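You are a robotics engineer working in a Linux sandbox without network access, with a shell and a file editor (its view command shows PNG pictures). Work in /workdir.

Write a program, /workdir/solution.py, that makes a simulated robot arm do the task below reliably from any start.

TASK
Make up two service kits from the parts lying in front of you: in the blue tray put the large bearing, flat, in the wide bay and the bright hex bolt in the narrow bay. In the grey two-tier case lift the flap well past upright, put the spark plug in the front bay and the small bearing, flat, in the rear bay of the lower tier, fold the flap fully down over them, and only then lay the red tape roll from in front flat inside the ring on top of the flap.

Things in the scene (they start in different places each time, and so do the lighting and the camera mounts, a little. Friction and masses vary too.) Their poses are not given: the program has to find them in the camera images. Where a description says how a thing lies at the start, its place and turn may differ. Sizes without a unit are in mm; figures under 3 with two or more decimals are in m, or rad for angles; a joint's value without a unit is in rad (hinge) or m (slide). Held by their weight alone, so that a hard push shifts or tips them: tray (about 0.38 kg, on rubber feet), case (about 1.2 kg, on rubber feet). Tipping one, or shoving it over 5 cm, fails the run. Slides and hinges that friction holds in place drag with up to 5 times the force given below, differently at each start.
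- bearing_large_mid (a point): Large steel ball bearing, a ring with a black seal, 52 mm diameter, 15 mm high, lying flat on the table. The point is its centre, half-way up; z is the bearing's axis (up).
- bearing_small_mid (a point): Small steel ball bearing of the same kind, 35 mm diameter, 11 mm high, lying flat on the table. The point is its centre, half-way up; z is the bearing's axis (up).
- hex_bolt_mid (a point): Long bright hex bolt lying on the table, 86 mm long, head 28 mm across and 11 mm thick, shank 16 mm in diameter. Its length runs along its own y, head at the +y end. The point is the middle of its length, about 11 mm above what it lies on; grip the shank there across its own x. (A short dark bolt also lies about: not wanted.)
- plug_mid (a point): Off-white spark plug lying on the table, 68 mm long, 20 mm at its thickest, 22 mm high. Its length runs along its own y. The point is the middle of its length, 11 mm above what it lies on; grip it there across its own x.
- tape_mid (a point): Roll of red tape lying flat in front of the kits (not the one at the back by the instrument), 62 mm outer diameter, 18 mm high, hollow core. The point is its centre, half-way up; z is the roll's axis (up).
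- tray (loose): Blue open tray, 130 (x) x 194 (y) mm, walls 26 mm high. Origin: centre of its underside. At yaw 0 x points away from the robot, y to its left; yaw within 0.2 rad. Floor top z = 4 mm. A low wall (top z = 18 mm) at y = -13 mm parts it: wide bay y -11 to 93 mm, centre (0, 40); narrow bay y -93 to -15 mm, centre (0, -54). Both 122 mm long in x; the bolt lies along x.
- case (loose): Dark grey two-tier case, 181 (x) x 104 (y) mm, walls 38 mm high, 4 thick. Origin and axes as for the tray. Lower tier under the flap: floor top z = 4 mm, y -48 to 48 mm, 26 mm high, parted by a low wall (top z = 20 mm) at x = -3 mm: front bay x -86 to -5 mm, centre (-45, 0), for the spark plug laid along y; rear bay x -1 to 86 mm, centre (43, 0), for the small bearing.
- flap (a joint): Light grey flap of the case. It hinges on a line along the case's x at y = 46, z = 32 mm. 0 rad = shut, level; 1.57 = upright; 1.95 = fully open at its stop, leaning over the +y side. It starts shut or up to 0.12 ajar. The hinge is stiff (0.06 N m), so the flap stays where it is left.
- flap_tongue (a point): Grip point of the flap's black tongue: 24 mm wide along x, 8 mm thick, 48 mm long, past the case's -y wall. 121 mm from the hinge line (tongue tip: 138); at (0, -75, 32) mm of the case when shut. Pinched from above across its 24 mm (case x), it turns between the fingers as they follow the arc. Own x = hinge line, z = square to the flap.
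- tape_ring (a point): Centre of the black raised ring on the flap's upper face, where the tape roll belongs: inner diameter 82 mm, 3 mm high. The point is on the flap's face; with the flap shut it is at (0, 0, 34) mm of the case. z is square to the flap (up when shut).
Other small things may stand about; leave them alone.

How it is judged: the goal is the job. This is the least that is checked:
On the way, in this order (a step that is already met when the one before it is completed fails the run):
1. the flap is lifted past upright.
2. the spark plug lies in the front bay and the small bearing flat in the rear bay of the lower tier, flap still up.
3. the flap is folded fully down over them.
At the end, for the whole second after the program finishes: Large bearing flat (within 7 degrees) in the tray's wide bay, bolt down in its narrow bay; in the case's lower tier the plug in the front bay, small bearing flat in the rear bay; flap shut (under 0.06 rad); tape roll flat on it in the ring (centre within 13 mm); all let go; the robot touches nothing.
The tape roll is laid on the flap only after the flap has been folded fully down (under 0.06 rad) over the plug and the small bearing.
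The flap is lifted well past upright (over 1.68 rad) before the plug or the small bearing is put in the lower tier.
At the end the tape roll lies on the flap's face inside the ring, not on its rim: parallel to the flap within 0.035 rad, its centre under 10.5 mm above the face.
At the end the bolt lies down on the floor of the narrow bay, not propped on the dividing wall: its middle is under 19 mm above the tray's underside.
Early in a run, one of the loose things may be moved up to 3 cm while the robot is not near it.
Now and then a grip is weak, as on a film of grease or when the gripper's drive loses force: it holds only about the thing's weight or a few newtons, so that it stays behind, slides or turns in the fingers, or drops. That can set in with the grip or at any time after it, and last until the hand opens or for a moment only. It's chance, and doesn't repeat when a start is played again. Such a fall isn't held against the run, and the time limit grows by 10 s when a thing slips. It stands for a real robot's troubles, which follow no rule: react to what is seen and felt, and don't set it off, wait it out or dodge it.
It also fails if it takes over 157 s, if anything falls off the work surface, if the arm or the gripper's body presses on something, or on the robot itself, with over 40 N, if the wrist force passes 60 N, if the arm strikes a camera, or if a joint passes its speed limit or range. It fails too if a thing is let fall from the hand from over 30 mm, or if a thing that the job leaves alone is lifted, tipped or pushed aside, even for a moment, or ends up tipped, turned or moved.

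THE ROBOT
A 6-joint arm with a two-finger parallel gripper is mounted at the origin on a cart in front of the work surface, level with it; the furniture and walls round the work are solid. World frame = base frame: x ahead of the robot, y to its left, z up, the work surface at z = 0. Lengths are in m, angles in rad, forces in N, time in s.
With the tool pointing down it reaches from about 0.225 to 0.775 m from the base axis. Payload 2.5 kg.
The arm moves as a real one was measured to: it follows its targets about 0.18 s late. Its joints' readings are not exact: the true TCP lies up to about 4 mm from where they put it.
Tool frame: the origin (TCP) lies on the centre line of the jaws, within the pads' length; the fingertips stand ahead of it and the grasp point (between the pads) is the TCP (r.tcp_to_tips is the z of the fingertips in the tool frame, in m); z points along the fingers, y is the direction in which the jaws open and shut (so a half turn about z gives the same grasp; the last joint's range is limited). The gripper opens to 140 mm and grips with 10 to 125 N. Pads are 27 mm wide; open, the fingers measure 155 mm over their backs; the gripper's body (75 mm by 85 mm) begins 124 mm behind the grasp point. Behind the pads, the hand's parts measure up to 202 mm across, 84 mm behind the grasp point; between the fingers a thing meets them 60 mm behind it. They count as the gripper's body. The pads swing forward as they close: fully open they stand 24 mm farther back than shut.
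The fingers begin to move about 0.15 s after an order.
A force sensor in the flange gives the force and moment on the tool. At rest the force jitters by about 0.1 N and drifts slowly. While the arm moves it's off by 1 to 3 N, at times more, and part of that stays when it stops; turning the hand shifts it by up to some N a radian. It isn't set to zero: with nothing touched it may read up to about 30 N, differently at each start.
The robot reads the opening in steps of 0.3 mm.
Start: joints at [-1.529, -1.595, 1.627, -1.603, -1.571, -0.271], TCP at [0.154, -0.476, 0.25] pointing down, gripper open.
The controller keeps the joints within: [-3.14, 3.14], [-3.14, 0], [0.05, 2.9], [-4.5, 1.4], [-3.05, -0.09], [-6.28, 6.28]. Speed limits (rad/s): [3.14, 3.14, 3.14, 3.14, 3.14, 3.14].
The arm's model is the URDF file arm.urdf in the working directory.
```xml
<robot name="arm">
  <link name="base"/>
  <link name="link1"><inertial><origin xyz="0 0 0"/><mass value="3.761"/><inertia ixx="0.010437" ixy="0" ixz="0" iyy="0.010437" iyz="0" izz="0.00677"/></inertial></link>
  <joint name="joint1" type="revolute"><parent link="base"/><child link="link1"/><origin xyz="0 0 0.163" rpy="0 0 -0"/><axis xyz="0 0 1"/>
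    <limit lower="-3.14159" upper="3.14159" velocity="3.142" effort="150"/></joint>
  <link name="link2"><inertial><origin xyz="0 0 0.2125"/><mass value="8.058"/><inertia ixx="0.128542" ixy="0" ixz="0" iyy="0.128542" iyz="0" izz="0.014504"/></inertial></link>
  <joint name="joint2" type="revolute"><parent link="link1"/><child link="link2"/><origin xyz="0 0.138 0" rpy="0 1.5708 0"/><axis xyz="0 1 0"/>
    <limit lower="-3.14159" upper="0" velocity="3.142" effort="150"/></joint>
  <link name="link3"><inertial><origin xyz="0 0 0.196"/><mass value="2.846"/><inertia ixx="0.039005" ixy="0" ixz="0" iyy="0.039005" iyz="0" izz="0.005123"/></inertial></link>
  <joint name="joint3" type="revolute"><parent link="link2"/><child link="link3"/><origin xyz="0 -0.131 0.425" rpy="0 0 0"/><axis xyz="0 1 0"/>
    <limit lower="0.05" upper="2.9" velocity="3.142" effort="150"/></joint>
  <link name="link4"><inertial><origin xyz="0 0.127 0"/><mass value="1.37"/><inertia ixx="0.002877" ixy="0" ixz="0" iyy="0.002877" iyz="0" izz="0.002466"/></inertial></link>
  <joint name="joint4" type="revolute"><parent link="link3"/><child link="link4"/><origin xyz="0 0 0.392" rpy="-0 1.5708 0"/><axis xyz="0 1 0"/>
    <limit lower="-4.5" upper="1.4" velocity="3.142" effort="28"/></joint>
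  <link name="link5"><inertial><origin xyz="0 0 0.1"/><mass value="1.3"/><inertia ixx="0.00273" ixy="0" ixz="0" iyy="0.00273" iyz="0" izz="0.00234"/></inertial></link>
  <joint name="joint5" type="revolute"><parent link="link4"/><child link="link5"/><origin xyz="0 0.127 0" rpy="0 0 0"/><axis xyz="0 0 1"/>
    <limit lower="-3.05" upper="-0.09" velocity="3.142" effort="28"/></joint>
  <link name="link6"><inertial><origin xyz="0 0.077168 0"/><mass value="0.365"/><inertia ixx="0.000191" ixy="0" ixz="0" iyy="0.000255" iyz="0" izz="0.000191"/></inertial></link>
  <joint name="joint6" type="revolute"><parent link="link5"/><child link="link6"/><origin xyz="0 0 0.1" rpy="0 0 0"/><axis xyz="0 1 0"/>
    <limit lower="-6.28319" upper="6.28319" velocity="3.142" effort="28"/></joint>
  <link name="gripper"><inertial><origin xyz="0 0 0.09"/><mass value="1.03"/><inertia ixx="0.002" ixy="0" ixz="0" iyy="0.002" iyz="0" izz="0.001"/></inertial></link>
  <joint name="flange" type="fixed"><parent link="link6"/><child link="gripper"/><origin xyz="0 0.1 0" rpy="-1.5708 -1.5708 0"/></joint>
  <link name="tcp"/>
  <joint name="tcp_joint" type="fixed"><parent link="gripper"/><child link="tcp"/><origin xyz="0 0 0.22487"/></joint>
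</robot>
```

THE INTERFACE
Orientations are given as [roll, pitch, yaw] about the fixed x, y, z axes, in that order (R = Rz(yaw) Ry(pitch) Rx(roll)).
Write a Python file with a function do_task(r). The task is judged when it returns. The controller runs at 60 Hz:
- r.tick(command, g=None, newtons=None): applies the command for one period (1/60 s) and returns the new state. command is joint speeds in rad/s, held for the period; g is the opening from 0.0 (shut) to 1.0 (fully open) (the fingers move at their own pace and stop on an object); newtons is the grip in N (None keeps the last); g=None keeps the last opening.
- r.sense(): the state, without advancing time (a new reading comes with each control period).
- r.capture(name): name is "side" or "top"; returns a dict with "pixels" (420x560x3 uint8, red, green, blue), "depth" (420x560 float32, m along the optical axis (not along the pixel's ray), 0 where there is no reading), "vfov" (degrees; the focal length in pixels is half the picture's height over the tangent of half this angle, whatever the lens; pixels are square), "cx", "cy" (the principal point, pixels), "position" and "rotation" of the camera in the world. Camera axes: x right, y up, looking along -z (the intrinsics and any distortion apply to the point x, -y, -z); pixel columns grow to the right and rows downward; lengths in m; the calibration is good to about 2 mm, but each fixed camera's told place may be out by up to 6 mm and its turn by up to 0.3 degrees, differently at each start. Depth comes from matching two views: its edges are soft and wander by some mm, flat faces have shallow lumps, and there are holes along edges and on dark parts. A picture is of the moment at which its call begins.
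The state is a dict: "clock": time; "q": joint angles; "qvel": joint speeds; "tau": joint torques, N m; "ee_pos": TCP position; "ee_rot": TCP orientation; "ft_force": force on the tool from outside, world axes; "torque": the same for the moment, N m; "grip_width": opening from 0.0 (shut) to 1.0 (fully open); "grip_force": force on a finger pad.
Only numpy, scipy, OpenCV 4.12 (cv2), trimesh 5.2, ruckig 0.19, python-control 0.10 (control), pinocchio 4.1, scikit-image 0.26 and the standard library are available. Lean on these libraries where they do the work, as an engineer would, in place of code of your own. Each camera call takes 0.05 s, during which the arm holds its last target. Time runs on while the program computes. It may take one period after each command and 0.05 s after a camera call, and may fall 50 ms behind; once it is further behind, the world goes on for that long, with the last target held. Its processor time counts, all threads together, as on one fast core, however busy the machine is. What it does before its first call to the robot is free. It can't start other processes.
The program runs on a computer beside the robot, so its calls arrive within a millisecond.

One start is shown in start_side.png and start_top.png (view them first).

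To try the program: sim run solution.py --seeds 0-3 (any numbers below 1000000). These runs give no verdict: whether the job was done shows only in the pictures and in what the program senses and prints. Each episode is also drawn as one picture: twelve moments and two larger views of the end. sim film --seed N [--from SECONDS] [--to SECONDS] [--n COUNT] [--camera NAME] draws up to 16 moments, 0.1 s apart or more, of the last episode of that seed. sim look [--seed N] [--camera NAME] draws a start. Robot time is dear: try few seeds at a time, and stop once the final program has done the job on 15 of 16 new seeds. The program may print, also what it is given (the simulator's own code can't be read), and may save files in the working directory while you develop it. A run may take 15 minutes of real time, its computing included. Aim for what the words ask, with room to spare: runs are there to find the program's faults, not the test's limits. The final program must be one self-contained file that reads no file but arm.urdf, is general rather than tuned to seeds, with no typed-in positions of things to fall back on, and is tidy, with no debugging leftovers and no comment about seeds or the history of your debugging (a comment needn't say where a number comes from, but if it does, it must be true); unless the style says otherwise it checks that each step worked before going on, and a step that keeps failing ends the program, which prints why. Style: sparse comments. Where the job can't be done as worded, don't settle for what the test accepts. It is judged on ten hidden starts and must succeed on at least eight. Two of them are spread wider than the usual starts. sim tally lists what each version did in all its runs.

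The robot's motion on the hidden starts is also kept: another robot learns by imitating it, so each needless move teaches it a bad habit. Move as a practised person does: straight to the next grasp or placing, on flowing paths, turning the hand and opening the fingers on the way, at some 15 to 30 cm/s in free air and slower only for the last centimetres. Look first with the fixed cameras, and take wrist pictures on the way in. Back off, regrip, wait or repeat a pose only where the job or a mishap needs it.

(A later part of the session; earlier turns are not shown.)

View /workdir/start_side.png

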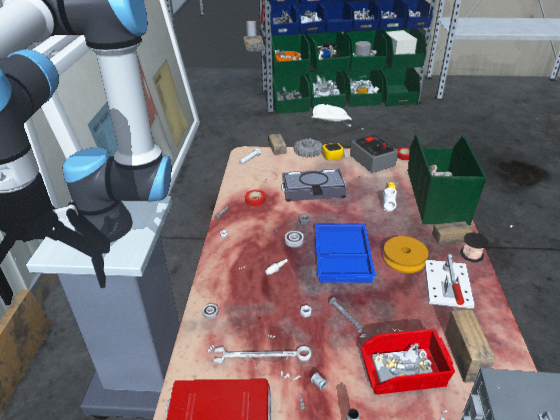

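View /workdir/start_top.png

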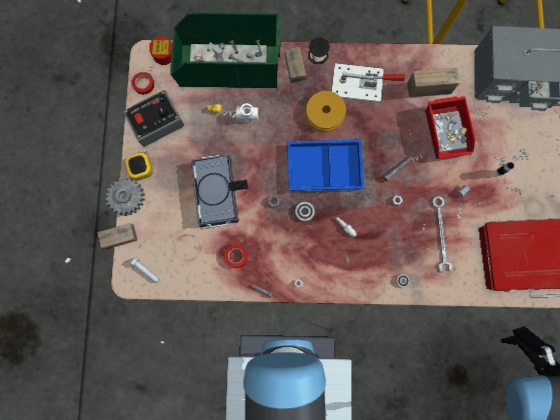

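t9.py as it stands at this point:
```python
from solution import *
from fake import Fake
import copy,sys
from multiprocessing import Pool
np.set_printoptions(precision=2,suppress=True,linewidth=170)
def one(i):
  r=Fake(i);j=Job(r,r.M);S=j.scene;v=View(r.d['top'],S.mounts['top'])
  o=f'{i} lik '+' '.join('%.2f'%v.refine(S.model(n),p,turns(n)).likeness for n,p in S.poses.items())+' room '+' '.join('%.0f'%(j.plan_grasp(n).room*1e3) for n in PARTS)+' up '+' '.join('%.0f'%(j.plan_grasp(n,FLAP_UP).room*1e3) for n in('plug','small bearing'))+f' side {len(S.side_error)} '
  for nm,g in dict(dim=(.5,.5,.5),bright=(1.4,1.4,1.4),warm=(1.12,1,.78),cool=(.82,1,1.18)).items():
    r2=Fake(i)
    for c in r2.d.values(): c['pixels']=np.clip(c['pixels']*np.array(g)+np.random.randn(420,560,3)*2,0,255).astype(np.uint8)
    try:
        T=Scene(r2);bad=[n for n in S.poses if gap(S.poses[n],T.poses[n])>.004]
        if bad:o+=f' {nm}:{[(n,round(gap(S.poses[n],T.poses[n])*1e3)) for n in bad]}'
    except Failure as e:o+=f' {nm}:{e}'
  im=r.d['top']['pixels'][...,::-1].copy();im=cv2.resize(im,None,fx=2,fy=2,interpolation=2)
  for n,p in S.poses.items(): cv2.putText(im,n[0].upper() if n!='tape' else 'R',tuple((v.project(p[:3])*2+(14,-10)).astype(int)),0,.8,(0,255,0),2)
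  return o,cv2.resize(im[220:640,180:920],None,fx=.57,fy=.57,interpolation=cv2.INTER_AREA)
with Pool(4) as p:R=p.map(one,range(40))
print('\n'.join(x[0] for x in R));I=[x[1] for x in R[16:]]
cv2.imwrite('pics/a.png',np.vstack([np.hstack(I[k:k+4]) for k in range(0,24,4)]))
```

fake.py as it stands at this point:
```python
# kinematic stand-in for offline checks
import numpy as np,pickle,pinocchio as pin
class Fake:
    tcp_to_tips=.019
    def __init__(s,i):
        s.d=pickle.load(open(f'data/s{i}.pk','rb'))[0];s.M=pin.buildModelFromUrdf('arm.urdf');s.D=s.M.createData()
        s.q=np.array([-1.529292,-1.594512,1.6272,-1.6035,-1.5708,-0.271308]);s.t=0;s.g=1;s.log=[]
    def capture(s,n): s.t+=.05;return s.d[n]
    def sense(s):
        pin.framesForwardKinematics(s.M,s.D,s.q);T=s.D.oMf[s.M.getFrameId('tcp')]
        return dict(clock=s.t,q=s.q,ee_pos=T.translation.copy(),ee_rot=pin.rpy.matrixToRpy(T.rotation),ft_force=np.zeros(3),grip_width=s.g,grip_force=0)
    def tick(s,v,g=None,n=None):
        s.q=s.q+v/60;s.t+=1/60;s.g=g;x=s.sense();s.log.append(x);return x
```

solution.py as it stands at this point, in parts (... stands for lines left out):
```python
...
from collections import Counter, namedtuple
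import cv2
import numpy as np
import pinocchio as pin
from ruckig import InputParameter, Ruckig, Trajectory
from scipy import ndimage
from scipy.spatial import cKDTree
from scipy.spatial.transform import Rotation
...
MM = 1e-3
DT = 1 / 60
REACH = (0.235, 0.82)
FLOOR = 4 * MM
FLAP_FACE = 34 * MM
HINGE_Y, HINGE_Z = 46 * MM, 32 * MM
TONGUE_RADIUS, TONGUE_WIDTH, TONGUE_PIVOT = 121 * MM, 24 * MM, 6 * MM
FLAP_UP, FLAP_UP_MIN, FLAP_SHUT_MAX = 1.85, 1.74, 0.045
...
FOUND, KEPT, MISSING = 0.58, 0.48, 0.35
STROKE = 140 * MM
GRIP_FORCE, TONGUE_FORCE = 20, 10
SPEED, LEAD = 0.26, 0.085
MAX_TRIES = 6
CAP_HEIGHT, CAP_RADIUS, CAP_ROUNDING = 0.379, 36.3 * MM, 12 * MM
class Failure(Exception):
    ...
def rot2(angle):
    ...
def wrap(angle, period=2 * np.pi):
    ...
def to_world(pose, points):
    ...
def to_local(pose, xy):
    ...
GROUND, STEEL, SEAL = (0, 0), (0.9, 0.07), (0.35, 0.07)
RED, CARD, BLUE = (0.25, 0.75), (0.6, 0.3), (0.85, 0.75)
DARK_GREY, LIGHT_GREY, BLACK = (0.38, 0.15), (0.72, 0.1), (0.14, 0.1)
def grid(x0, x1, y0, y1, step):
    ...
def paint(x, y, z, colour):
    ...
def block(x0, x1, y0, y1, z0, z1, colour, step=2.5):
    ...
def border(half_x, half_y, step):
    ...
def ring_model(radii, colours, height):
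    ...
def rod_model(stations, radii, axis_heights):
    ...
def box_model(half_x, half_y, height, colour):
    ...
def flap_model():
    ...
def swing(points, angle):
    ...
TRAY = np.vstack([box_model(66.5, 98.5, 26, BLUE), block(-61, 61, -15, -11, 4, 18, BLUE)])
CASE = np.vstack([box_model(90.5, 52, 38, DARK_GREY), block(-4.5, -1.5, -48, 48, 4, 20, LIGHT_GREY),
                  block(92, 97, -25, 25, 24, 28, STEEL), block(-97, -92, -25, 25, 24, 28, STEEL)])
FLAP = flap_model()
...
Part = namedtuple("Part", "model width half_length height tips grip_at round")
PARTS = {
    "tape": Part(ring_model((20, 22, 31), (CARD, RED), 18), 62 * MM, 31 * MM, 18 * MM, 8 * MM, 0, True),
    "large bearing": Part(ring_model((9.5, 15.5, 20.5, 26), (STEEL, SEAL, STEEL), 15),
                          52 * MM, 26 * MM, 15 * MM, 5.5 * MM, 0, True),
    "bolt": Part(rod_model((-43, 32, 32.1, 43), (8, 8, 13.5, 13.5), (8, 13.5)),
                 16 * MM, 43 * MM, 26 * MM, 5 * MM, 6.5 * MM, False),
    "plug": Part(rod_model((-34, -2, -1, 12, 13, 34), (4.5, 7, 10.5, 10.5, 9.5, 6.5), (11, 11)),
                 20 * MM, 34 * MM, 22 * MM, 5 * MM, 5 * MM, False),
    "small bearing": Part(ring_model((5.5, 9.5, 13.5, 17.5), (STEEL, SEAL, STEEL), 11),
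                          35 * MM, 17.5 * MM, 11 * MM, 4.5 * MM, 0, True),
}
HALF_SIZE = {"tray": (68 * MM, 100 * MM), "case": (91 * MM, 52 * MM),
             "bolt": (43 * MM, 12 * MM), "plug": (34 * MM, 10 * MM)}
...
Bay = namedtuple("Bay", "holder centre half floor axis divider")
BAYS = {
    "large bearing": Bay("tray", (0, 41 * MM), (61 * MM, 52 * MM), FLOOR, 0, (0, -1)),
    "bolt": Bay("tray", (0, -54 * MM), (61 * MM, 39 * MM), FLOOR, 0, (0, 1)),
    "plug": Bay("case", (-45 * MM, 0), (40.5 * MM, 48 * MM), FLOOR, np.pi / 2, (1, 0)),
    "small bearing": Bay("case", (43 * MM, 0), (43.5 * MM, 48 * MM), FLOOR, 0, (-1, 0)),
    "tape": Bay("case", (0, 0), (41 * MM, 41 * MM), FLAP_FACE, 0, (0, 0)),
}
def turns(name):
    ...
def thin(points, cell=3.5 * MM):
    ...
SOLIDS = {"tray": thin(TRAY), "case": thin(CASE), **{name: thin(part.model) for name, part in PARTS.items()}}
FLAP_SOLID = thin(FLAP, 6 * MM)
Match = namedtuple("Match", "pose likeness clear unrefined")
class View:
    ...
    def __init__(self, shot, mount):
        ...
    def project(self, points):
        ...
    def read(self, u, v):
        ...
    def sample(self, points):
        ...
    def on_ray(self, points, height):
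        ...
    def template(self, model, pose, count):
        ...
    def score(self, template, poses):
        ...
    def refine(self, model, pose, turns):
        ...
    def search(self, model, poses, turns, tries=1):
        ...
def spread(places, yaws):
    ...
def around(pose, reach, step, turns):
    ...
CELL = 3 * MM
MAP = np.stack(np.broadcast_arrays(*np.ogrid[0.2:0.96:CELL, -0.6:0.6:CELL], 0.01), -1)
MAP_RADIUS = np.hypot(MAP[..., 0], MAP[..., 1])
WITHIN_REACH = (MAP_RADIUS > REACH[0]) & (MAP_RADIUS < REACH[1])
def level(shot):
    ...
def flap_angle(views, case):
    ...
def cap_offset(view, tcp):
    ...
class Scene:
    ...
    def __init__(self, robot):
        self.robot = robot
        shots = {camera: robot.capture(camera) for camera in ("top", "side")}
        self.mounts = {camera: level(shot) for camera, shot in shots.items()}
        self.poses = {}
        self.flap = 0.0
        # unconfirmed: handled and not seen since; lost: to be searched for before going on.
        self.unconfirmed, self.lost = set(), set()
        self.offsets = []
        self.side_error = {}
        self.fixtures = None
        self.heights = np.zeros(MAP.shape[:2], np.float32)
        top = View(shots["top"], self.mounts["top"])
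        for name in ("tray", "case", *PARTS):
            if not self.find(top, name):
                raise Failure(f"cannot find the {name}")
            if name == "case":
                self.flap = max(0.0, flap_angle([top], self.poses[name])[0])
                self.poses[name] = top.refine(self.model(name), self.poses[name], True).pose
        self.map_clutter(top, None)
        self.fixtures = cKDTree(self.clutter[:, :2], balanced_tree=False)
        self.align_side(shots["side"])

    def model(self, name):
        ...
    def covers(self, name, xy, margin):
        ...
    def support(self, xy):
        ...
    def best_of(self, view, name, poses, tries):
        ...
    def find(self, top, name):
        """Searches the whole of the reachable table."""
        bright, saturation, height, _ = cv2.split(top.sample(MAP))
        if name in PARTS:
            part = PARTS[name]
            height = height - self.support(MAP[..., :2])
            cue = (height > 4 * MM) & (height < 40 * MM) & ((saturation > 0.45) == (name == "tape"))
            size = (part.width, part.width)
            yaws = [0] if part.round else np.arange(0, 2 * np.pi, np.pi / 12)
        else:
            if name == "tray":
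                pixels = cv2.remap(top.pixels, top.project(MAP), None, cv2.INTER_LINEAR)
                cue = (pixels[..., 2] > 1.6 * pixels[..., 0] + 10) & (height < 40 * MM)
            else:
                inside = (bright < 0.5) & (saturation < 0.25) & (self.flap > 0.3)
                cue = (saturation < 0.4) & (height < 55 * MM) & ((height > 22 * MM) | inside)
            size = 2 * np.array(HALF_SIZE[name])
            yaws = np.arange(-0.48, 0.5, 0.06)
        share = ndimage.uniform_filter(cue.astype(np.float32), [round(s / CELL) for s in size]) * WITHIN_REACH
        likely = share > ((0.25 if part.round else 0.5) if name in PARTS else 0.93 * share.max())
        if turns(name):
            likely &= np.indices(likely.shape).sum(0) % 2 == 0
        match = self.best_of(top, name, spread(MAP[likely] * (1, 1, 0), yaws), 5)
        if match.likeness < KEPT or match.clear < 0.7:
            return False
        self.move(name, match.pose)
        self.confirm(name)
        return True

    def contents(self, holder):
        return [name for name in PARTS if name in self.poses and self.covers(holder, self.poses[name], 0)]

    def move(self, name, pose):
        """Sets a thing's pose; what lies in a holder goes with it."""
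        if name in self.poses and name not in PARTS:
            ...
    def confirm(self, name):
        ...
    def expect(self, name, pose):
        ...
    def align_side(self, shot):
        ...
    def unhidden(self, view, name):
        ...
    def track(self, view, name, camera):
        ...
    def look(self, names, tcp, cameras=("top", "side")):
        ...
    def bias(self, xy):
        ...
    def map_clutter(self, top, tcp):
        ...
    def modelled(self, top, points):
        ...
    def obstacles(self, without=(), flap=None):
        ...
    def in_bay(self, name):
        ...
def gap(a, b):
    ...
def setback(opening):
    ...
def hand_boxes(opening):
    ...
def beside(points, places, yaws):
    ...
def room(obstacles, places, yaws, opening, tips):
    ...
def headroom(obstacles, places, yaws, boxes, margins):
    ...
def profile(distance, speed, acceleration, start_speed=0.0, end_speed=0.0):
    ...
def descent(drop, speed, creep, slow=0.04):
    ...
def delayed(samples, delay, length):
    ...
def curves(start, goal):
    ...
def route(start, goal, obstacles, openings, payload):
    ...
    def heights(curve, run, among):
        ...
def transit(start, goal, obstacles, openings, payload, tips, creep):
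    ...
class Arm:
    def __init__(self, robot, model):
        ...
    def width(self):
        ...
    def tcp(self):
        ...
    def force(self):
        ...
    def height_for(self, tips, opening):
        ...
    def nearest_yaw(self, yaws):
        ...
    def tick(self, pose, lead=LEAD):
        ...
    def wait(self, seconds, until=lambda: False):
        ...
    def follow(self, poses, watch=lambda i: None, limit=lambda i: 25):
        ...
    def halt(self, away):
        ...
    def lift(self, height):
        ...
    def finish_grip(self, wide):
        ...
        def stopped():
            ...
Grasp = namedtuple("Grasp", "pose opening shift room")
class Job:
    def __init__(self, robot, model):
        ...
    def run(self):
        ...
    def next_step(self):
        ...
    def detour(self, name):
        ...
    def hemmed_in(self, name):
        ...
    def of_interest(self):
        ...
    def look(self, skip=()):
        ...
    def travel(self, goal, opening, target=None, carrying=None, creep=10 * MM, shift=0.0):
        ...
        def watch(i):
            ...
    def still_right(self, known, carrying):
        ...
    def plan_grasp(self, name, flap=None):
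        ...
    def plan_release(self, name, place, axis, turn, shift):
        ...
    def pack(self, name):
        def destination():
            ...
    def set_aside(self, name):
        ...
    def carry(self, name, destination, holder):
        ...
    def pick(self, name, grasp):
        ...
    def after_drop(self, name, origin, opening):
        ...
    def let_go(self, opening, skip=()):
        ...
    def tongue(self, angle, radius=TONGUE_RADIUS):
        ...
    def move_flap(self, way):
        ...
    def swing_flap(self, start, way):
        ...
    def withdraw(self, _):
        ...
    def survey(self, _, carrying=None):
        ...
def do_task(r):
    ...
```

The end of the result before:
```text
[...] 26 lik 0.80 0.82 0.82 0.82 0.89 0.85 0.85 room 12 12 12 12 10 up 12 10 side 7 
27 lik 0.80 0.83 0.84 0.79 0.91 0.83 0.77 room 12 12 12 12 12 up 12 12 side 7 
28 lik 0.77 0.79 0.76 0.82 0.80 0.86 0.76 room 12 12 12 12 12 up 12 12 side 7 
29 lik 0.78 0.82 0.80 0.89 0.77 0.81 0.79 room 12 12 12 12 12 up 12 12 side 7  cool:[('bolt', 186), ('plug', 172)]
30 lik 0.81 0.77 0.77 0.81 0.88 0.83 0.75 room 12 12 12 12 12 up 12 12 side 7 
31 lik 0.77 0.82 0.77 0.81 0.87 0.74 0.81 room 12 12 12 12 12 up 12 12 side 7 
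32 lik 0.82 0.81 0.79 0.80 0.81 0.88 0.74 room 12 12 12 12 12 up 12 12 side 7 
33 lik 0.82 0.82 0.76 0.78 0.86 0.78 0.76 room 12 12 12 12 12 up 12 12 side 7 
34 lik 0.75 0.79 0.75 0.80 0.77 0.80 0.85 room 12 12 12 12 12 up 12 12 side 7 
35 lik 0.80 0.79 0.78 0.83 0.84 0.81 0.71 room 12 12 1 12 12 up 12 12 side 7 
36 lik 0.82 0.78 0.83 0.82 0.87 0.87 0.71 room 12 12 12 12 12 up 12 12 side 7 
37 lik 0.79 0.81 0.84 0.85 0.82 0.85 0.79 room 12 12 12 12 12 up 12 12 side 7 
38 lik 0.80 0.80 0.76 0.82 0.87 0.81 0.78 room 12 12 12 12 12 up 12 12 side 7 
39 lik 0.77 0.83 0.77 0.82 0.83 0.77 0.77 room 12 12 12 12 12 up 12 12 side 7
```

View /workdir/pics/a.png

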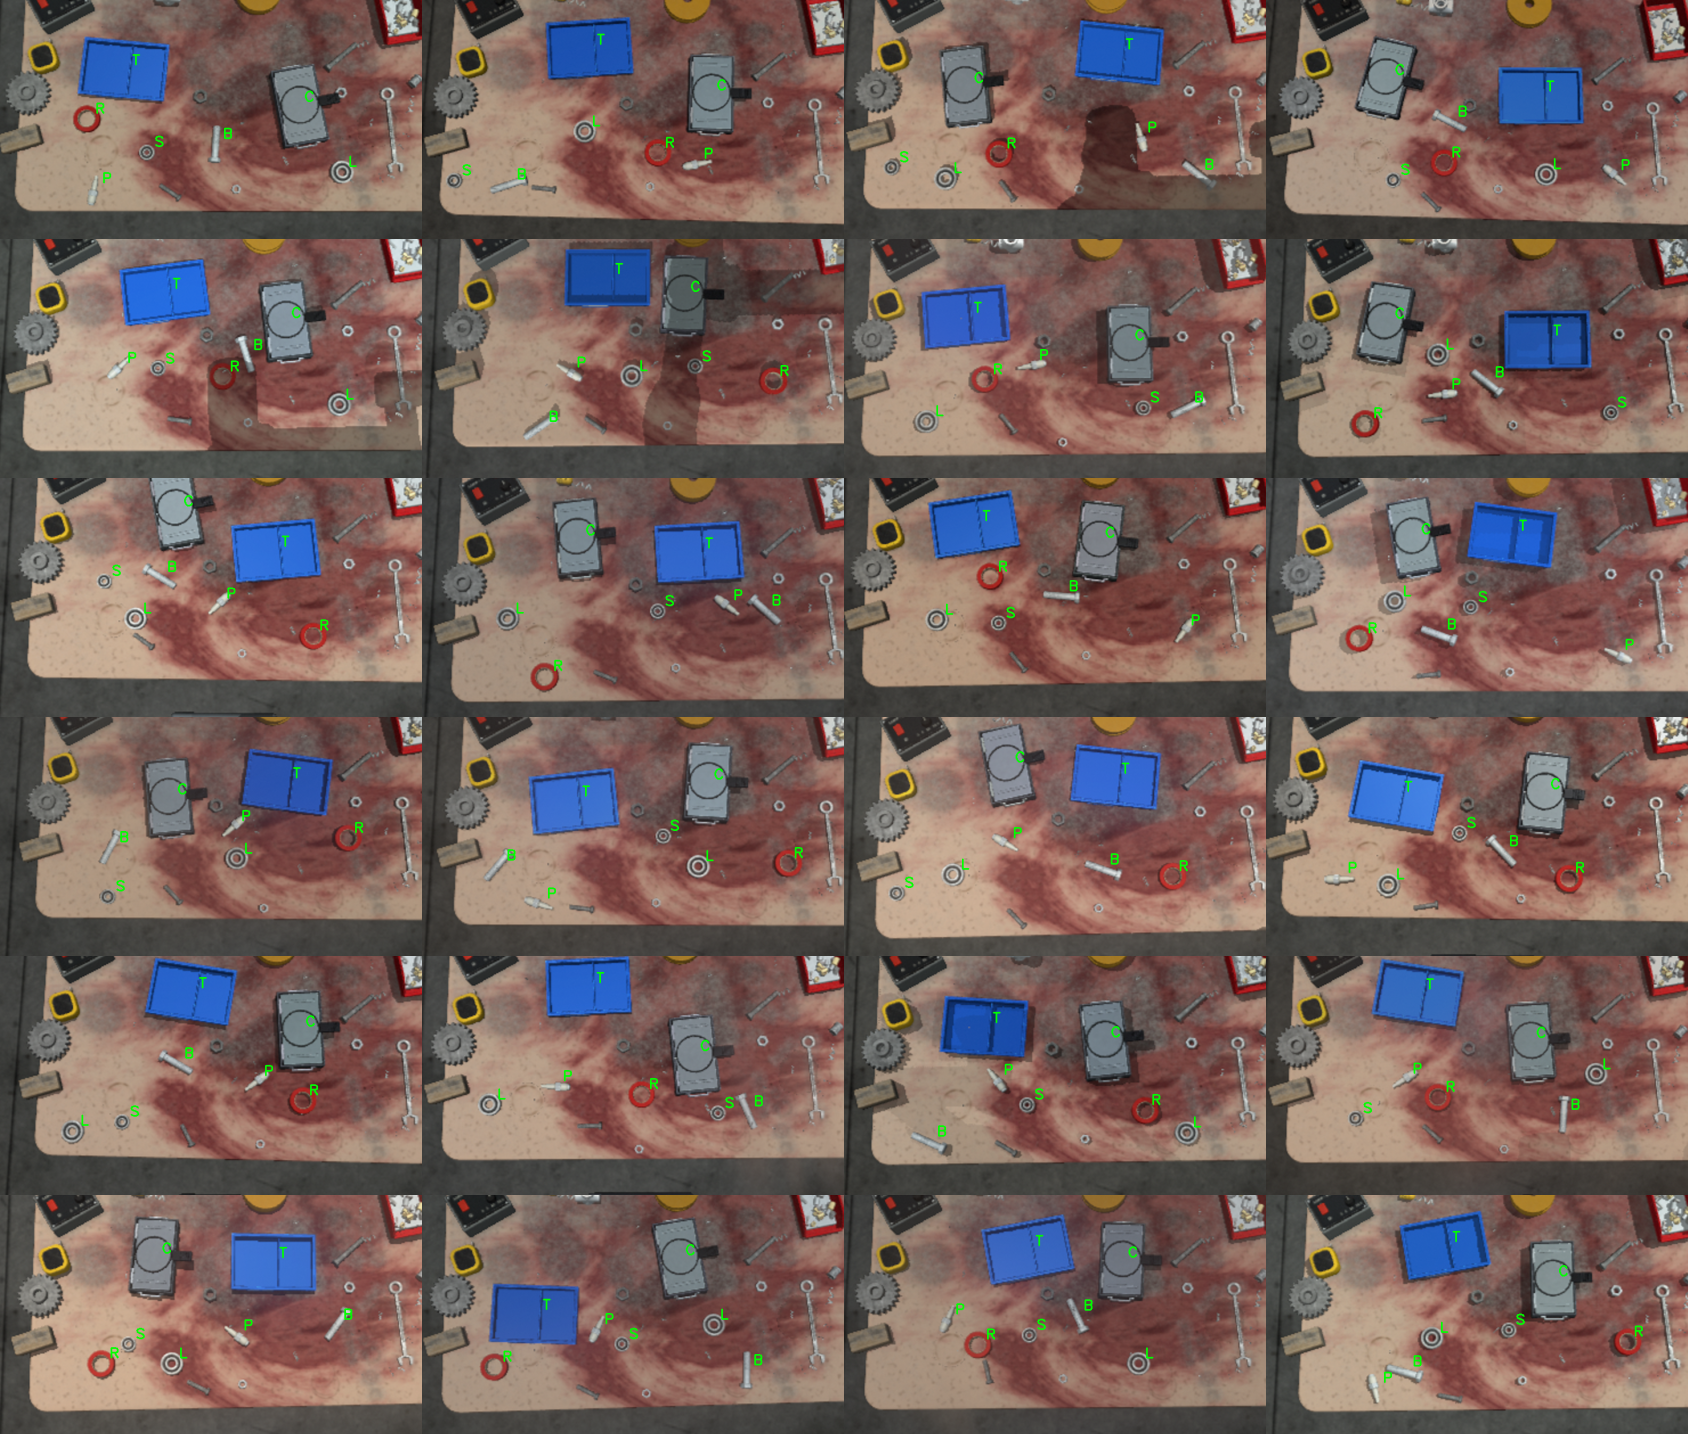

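```bash
cd /workdir; python3 - <<'E'
s=open('solution.py').read()
def rep(a,b):
    global s
    assert s.count(a)==1,(a,s.count(a));s=s.replace(a,b)
rep('''            if not self.find(top, name):
                raise''','''            if not (name in self.poses or self.find(top, name)):
                raise''')
rep('''True).pose
        self.map_clutter''','''True).pose
            if name == "bolt":
                self.tell_bolt_from_plug(top)
        self.map_clutter''')
rep('''    def contents(self''','''    def tell_bolt_from_plug(self, top):
        """On a pale patch the bolt stands out less than the plug does, which may then pass for it."""
        pose = self.poses["bolt"]
        as_plug = top.search(self.model("plug"), around(pose, 15 * MM, 3 * MM, [0, np.pi]), True, 2)
        if as_plug.likeness > top.refine(self.model("bolt"), pose, True).likeness:
            self.poses["plug"] = as_plug.pose
            if not self.find(top, "bolt"):
                raise Failure("cannot find the bolt")

    def contents(self''')
open('solution.py','w').write(s)
E
OMP_NUM_THREADS=1 python3 t9.py | grep ":"
cat > t10.py <<'E'
from solution import *
from fake import Fake
np.set_printoptions(precision=1,suppress=True,linewidth=170)
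d=[]
for i in range(40):
  r=Fake(i);S=Scene(r);v=View(r.d['top'],S.mounts['top']);p=S.poses['bolt'];q=S.poses['plug']
  d.append((v.refine(S.model('bolt'),p,True).likeness-v.search(S.model("plug"), around(p,.015,.003,[0,np.pi]),True,2).likeness, v.refine(S.model('plug'),q,True).likeness-v.search(S.model("bolt"), around(q,.015,.003,[0,np.pi]),True,2).likeness))
  if i==35: c=S.clutter;k=np.hypot(*(c[:,:2]-p[:2]).T)<.06;print(p*1e3);print(np.c_[to_local(p,c[k]),c[k,2]]*1e3)
print(np.sort(np.array(d),0).T*100)
E
OMP_NUM_THREADS=1 python3 t10.py
```

```text
18 lik 0.82 0.74 0.71 0.75 0.62 0.79 0.74 room 12 12 12 12 12 up 12 12 side 6  warm:[('bolt', 10)] cool:[('bolt', 10)]
22 lik 0.77 0.82 0.72 0.78 0.81 0.83 0.78 room 12 12 12 12 12 up 12 12 side 7  cool:[('bolt', 393), ('plug', 381)]
[ 400.5 -172.     0.   -66. ]
[[ 5.6 21.4  6.8]
 [ 8.4 24.6  7. ]
 [ 8.2 27.6  7.4]
 [11.4 24.8  7.1]
 [11.1 28.   9. ]
 [11.  30.8  7.2]
 [14.2 28.1  8. ]
 [14.  31.1  7.7]]
[[-26.3   2.3   3.4   4.6   6.3   6.4   6.9   7.5   7.5   7.7   7.8   8.3   8.6   8.7   8.9   9.    9.    9.1   9.1   9.6   9.9  10.   10.2  10.3  10.4  10.4  10.6
   11.3  11.8  12.1  12.5  12.9  13.3  13.5  14.2  14.3  14.5  14.9  16.3  18.4]
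 [ -0.1  13.7  14.7  16.3  16.7  17.1  17.4  17.8  17.8  18.4  18.7  18.8  18.8  19.   20.2  20.7  20.9  21.   21.4  21.6  21.7  22.6  22.6  23.   23.1  23.1  23.3
   23.4  23.5  23.6  24.   24.2  24.3  24.4  24.7  24.7  26.   28.   28.   28.1]]
```

```bash
cd /workdir; python3 - <<'E'
s=open('solution.py').read()
def rep(a,b):
    global s
    assert s.count(a)==1,(a,s.count(a));s=s.replace(a,b)
rep("if not (name in self.poses or self.find(top, name)):","if not self.find(top, name):")
rep('''            if name == "bolt":
''','''            if name == "plug":
''')
a=s.index("    def tell_bolt");b=s.index("    def contents")
s=s[:a]+'''    def tell_bolt_from_plug(self, top):
        """The plug can pass for the bolt, so the other reading is tried and the better pair is kept."""
        first = {name: self.poses[name] for name in ("bolt", "plug")}
        total = sum(top.refine(self.model(name), pose, True).likeness for name, pose in first.items())
        plug = top.search(self.model("plug"), around(first["bolt"], 15 * MM, 3 * MM, [0, np.pi]), True, 2)
        self.poses["plug"] = plug.pose
        bolt = self.find(top, "bolt")
        if not bolt or bolt.likeness + plug.likeness < total:
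            self.poses.update(first)

'''+s[b:]
rep('''        if match.likeness < KEPT or match.clear < 0.7:
            return False
        self.move(name, match.pose)
        self.confirm(name)
        return True
''','''        if match.likeness < KEPT or match.clear < 0.7:
            return None
        self.move(name, match.pose)
        self.confirm(name)
        return match
''')
open('solution.py','w').write(s)
E
OMP_NUM_THREADS=1 python3 t9.py | awk '/:/{print} {print $7,$8 > "/tmp/bp"}'; sort /tmp/bp | head -3;  sort -k2 /tmp/bp | head -3
```

```text
0.69 0.75
0.73 0.77
0.75 0.84
0.87 0.74
0.87 0.74
0.69 0.75
```

```bash
cd /workdir; md5sum solution.py; sim run solution.py --seeds 1000-1007 | tee r1.txt
```

```text
d6cb4f6892f97effdd025fa7b49b0a2b  solution.py
seed 1000: ran (47.51 s, 0.72 s of it while the program computed)
  peaks (forces smoothed over 0.04 s; joint_speed as a share of its limit): {'wrist_N': 16.57, 'joint_speed': 0.29}
  printed:
    the large bearing slipped out
seed 1001: ran (48.09 s, 0.74 s of it while the program computed)
  peaks (forces smoothed over 0.04 s; joint_speed as a share of its limit): {'wrist_N': 17.8, 'joint_speed': 0.55}
  printed:
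    the large bearing slipped out
    the plug slipped out
seed 1002: ran (48.69 s, 0.86 s of it while the program computed)
  peaks (forces smoothed over 0.04 s; joint_speed as a share of its limit): {'wrist_N': 17.73, 'joint_speed': 0.36}
  printed:
    the bolt slipped out
seed 1003: ran (43.9 s, 0.72 s of it while the program computed)
  peaks (forces smoothed over 0.04 s; joint_speed as a share of its limit): {'wrist_N': 18.54, 'joint_speed': 0.54}
seed 1004: ran (45.11 s, 0.88 s of it while the program computed)
  peaks (forces smoothed over 0.04 s; joint_speed as a share of its limit): {'wrist_N': 20.96, 'joint_speed': 0.44}
seed 1005: ran (44.64 s, 0.66 s of it while the program computed)
  peaks (forces smoothed over 0.04 s; joint_speed as a share of its limit): {'wrist_N': 18.43, 'joint_speed': 0.44}
seed 1006: ran (42.29 s, 0.99 s of it while the program computed)
  peaks (forces smoothed over 0.04 s; joint_speed as a share of its limit): {'wrist_N': 18.78, 'joint_speed': 0.5}
seed 1007: ran (42.13 s, 0.68 s of it while the program computed)
  peaks (forces smoothed over 0.04 s; joint_speed as a share of its limit): {'wrist_N': 18.64, 'joint_speed': 0.5}
seed 1000 drawn, picture: /workdir/pics/film_83_1000.png
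seed 1001 drawn, picture: /workdir/pics/film_83_1001.png
seed 1002 drawn, picture: /workdir/pics/film_83_1002.png
seed 1003 drawn, picture: /workdir/pics/film_83_1003.png
seed 1004 drawn, picture: /workdir/pics/film_83_1004.png
seed 1005 drawn, picture: /workdir/pics/film_83_1005.png
seed 1006 drawn, picture: /workdir/pics/film_83_1006.png
seed 1007 drawn, picture: /workdir/pics/film_83_1007.png
8 run
```

```bash
cd /workdir; sim run solution.py --seeds 1008-1015 | tee r2.txt | grep -v drawn; sim film --seed 1001 --from 36 --to 42 --n 6 --camera side
```

View /workdir/pics/film_83_1001.png

```text
seed 1008: ran (42.64 s, 0.89 s of it while the program computed)
  peaks (forces smoothed over 0.04 s; joint_speed as a share of its limit): {'wrist_N': 18.37, 'joint_speed': 0.36}
seed 1009: ran (44.45 s, 0.75 s of it while the program computed)
  peaks (forces smoothed over 0.04 s; joint_speed as a share of its limit): {'wrist_N': 15.84, 'joint_speed': 0.49}
  printed:
    the tape slipped out
seed 1010: ran (43.35 s, 0.8 s of it while the program computed)
  peaks (forces smoothed over 0.04 s; joint_speed as a share of its limit): {'wrist_N': 17.26, 'joint_speed': 0.45}
seed 1011: ran (42.92 s, 0.72 s of it while the program computed)
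  peaks (forces smoothed over 0.04 s; joint_speed as a share of its limit): {'wrist_N': 18.67, 'joint_speed': 0.36}
seed 1012: ran (46.91 s, 0.88 s of it while the program computed)
  peaks (forces smoothed over 0.04 s; joint_speed as a share of its limit): {'wrist_N': 16.37, 'joint_speed': 0.29}
seed 1013: ran (43.73 s, 0.78 s of it while the program computed)
  peaks (forces smoothed over 0.04 s; joint_speed as a share of its limit): {'wrist_N': 19.76, 'joint_speed': 0.46}
  printed:
    the tape slipped out
seed 1014: ran (44.9 s, 0.78 s of it while the program computed)
  peaks (forces smoothed over 0.04 s; joint_speed as a share of its limit): {'wrist_N': 16.2, 'joint_speed': 0.41}
seed 1015: ran (43.41 s, 0.84 s of it while the program computed)
  peaks (forces smoothed over 0.04 s; joint_speed as a share of its limit): {'wrist_N': 18.75, 'joint_speed': 0.47}
8 run
picture: /workdir/pics/part_0_1001.png
```

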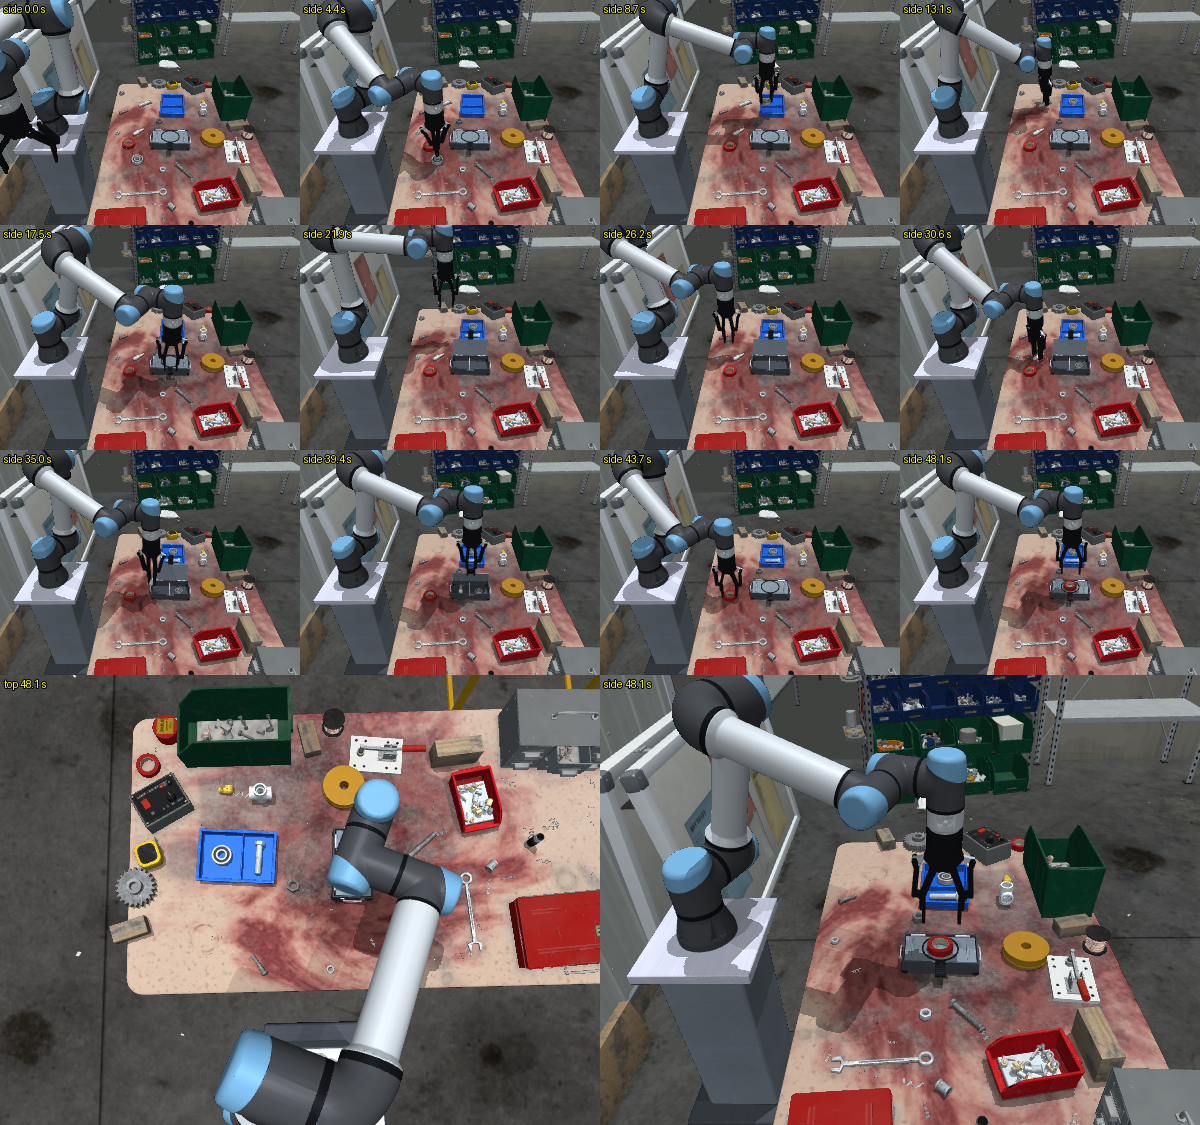

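```bash
cd /workdir; cat > mo.py <<'E'
import re,subprocess,cv2,glob,numpy as np
rows=[]
for s,T in re.findall(r'seed (\d+): ran \(([\d.]+)',open('r1.txt').read()+open('r2.txt').read()):
    T=float(T)-(2 if s in('1009','1013') else 0)
    f=subprocess.run(f'sim film --seed {s} --from {T-11.5:.1f} --to {T-10:.1f} --n 2 --camera side',shell=True,capture_output=True,text=True).stdout.split()[-1]
    p=cv2.imread(f);h,w=p.shape[:2];e=cv2.imread(glob.glob(f'pics/film_*_{s}.png')[0])
    if not rows:print(p.shape)
    w=int(h*4/3);z=lambda a,W=250:cv2.resize(a,(W,250),interpolation=2)
    r=np.hstack([z(p[int(h*.36):int(h*.74),w+int(w*.44):w+int(w*.72)]),z(e[840:1010,865:1035]),z(e[790:1000,130:440],340)])
    cv2.putText(r,s,(4,20),0,.7,(0,255,0),2);rows.append(r)
for k in(0,1):cv2.imwrite(f'pics/m{k}.png',np.vstack([np.hstack(rows[k*8+i:k*8+i+2]) for i in range(0,8,2)]))
E
python3 mo.py
```

View /workdir/pics/m0.png

View /workdir/pics/m1.png

```text
(450, 1200, 3)
```

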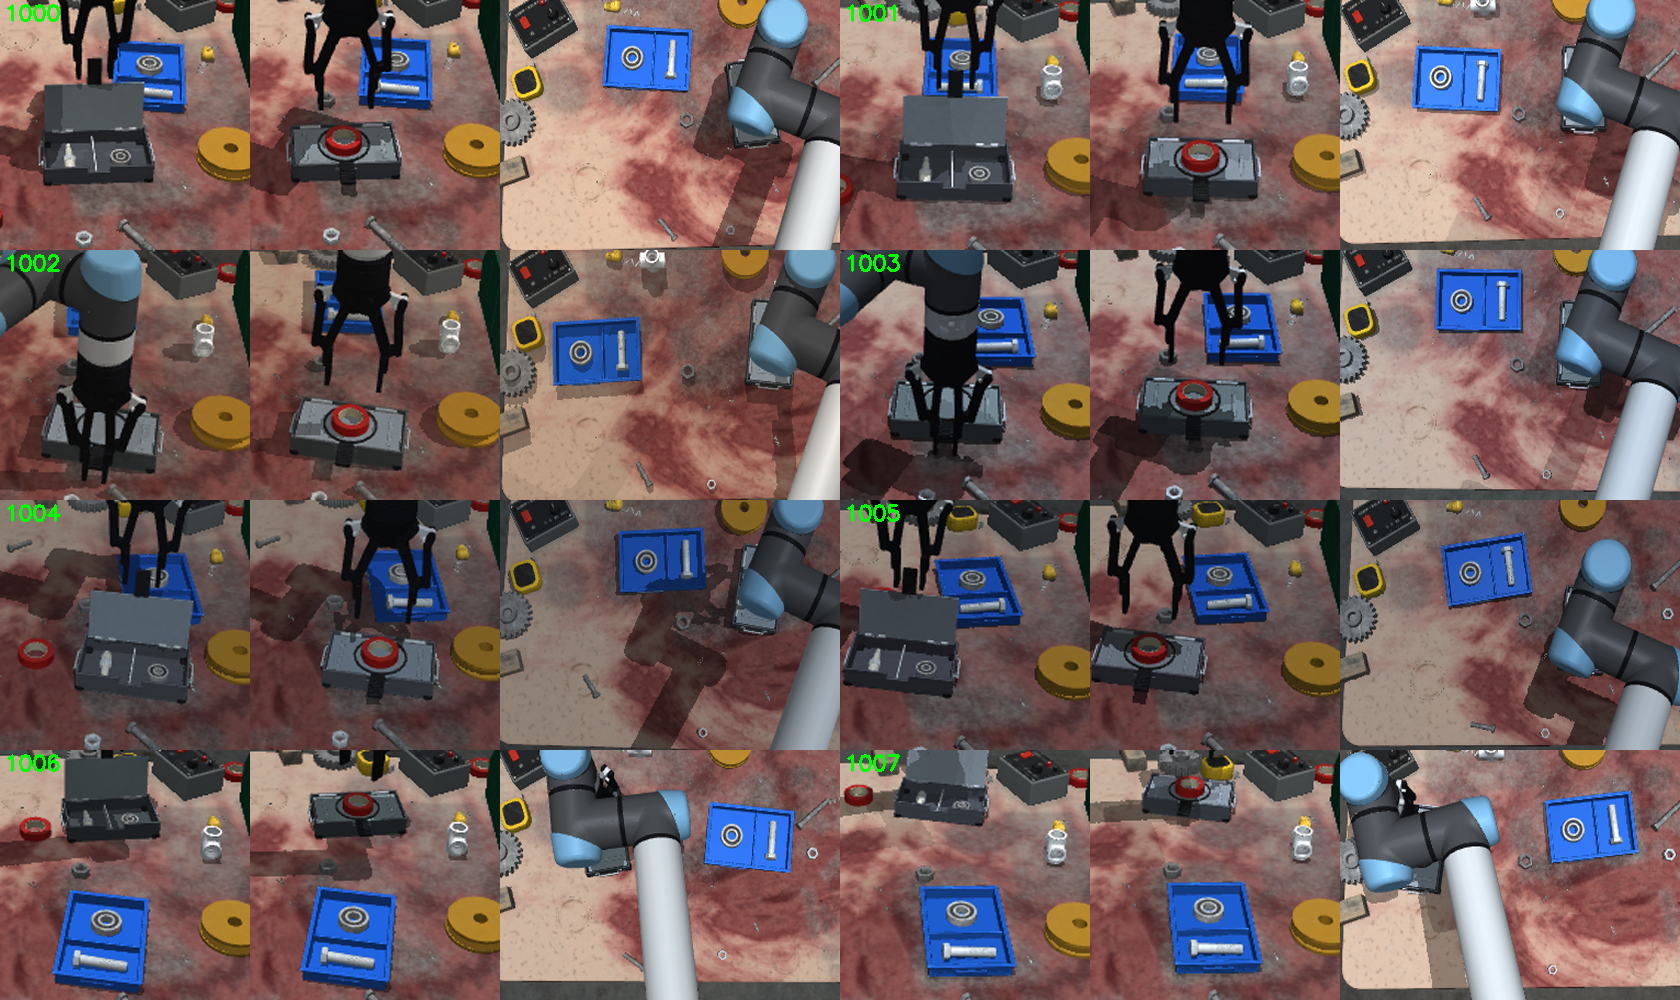

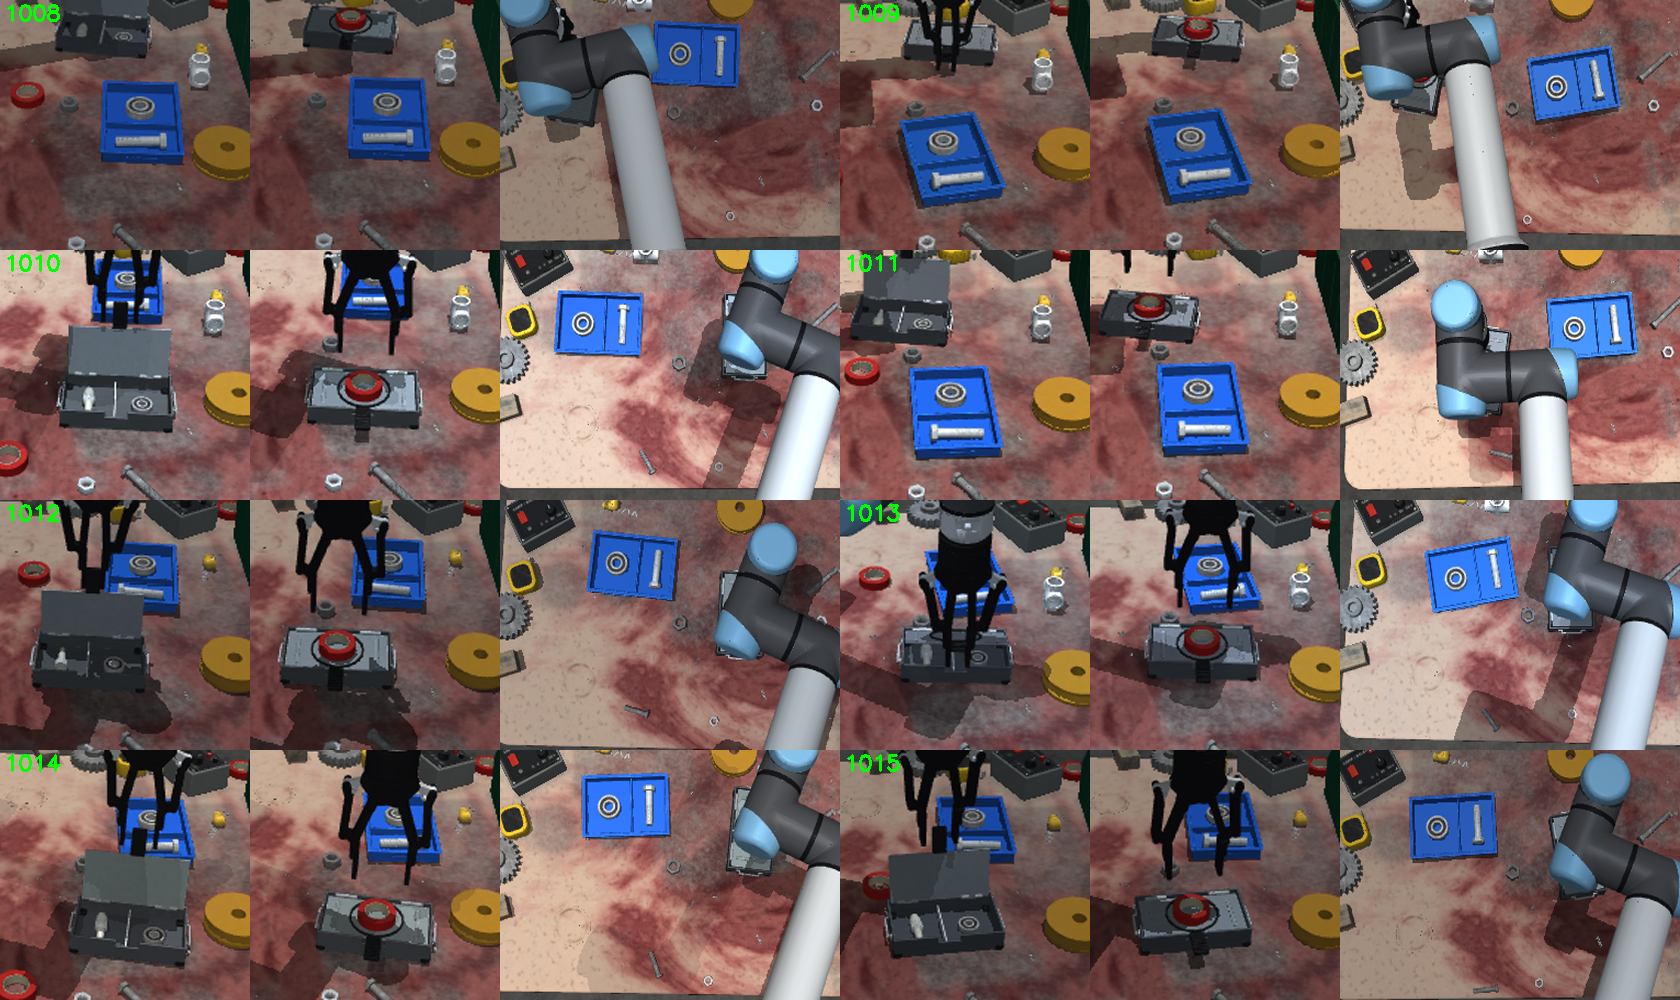

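```bash
cd /workdir; python3 - <<'E'
import subprocess,cv2,numpy as np
o=[]
for s,T in((1002,48.69-3.2),(1003,43.9-2.7),(1009,44.45-5)):
    f=subprocess.run(f'sim film --seed {s} --from {T-11.3:.1f} --to {T-10.3:.1f} --n 2 --camera side',shell=True,capture_output=True,text=True).stdout.split()[-1]
    p=cv2.imread(f);o.append(np.vstack([cv2.resize(p[130:340,k+240:k+450],None,fx=2,fy=2,interpolation=2) for k in(0,600)]))
cv2.imwrite('pics/a.png',np.hstack(o))
E
sim tally | tail -40; md5sum solution.py; grep -n -i "seed\|open(\|pickle\|dbg" solution.py; mkdir -p dev; mv a?.py t*.py p?.py pl.py exp?.py inj?.py dev.py dv.py v.py mo.py cap.py fake.py r?.txt data dev/; rm -rf __pycache__; ls
```

View /workdir/pics/a.png

```text
versions 1-2: 40 runs
version 3, exp1.py: 1 runs, on seeds 1; peak wrist force 55 N, highest fall 0 mm, largest shift of a thing to be left alone 0 mm
version 4, exp2.py: 12 runs, on seeds 2-7; peak wrist force 71 N, highest fall 0 mm, largest shift of a thing to be left alone 0 mm
version 5, dev.py: 1 runs, on seeds 1; peak wrist force 16 N, highest fall 0 mm, largest shift of a thing to be left alone 0 mm
version 6, dev.py: 1 runs, on seeds 1; peak wrist force 18 N, highest fall 0 mm, largest shift of a thing to be left alone 0 mm
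version 7, dev.py: 4 runs, on seeds 1-4; peak wrist force 24 N, highest fall 0 mm, largest shift of a thing to be left alone 0 mm
version 8, dev.py: 4 runs, on seeds 2,5-7; peak wrist force 19 N, highest fall 0 mm, largest shift of a thing to be left alone 0 mm
version 9, injA.py: 2 runs, on seeds 6,8; peak wrist force 28 N, highest fall 8 mm, largest shift of a thing to be left alone 0 mm
version 10, injB.py: 1 runs, on seeds 12; peak wrist force 0 N, highest fall 0 mm, largest shift of a thing to be left alone 0 mm
version 11, injB.py: 1 runs, on seeds 12; peak wrist force 19 N, highest fall 0 mm, largest shift of a thing to be left alone 0 mm
version 12, injC.py: 2 runs, on seeds 9-10; peak wrist force 30 N, highest fall 10 mm, largest shift of a thing to be left alone 0 mm
version 13, dev.py: 6 runs, on seeds 100-105; peak wrist force 24 N, highest fall 0 mm, largest shift of a thing to be left alone 0 mm
version 14, solution.py as it stands: 16 runs, on seeds 1000-1015; peak wrist force 21 N, highest fall 9 mm, largest shift of a thing to be left alone 0 mm
d6cb4f6892f97effdd025fa7b49b0a2b  solution.py
arm.urdf
dev
pics
solution.py
start_side.png
start_top.png
mv: cannot stat 'pl.py': No such file or directory
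```

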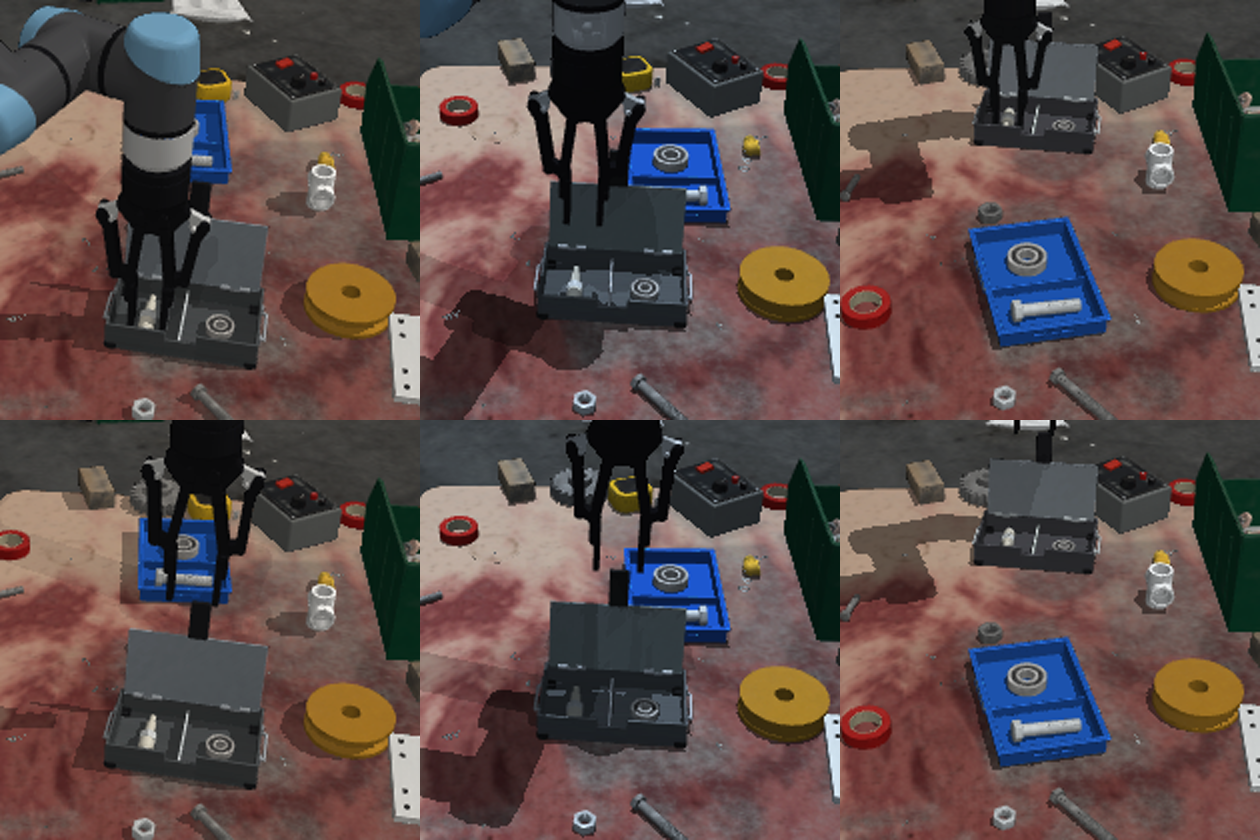

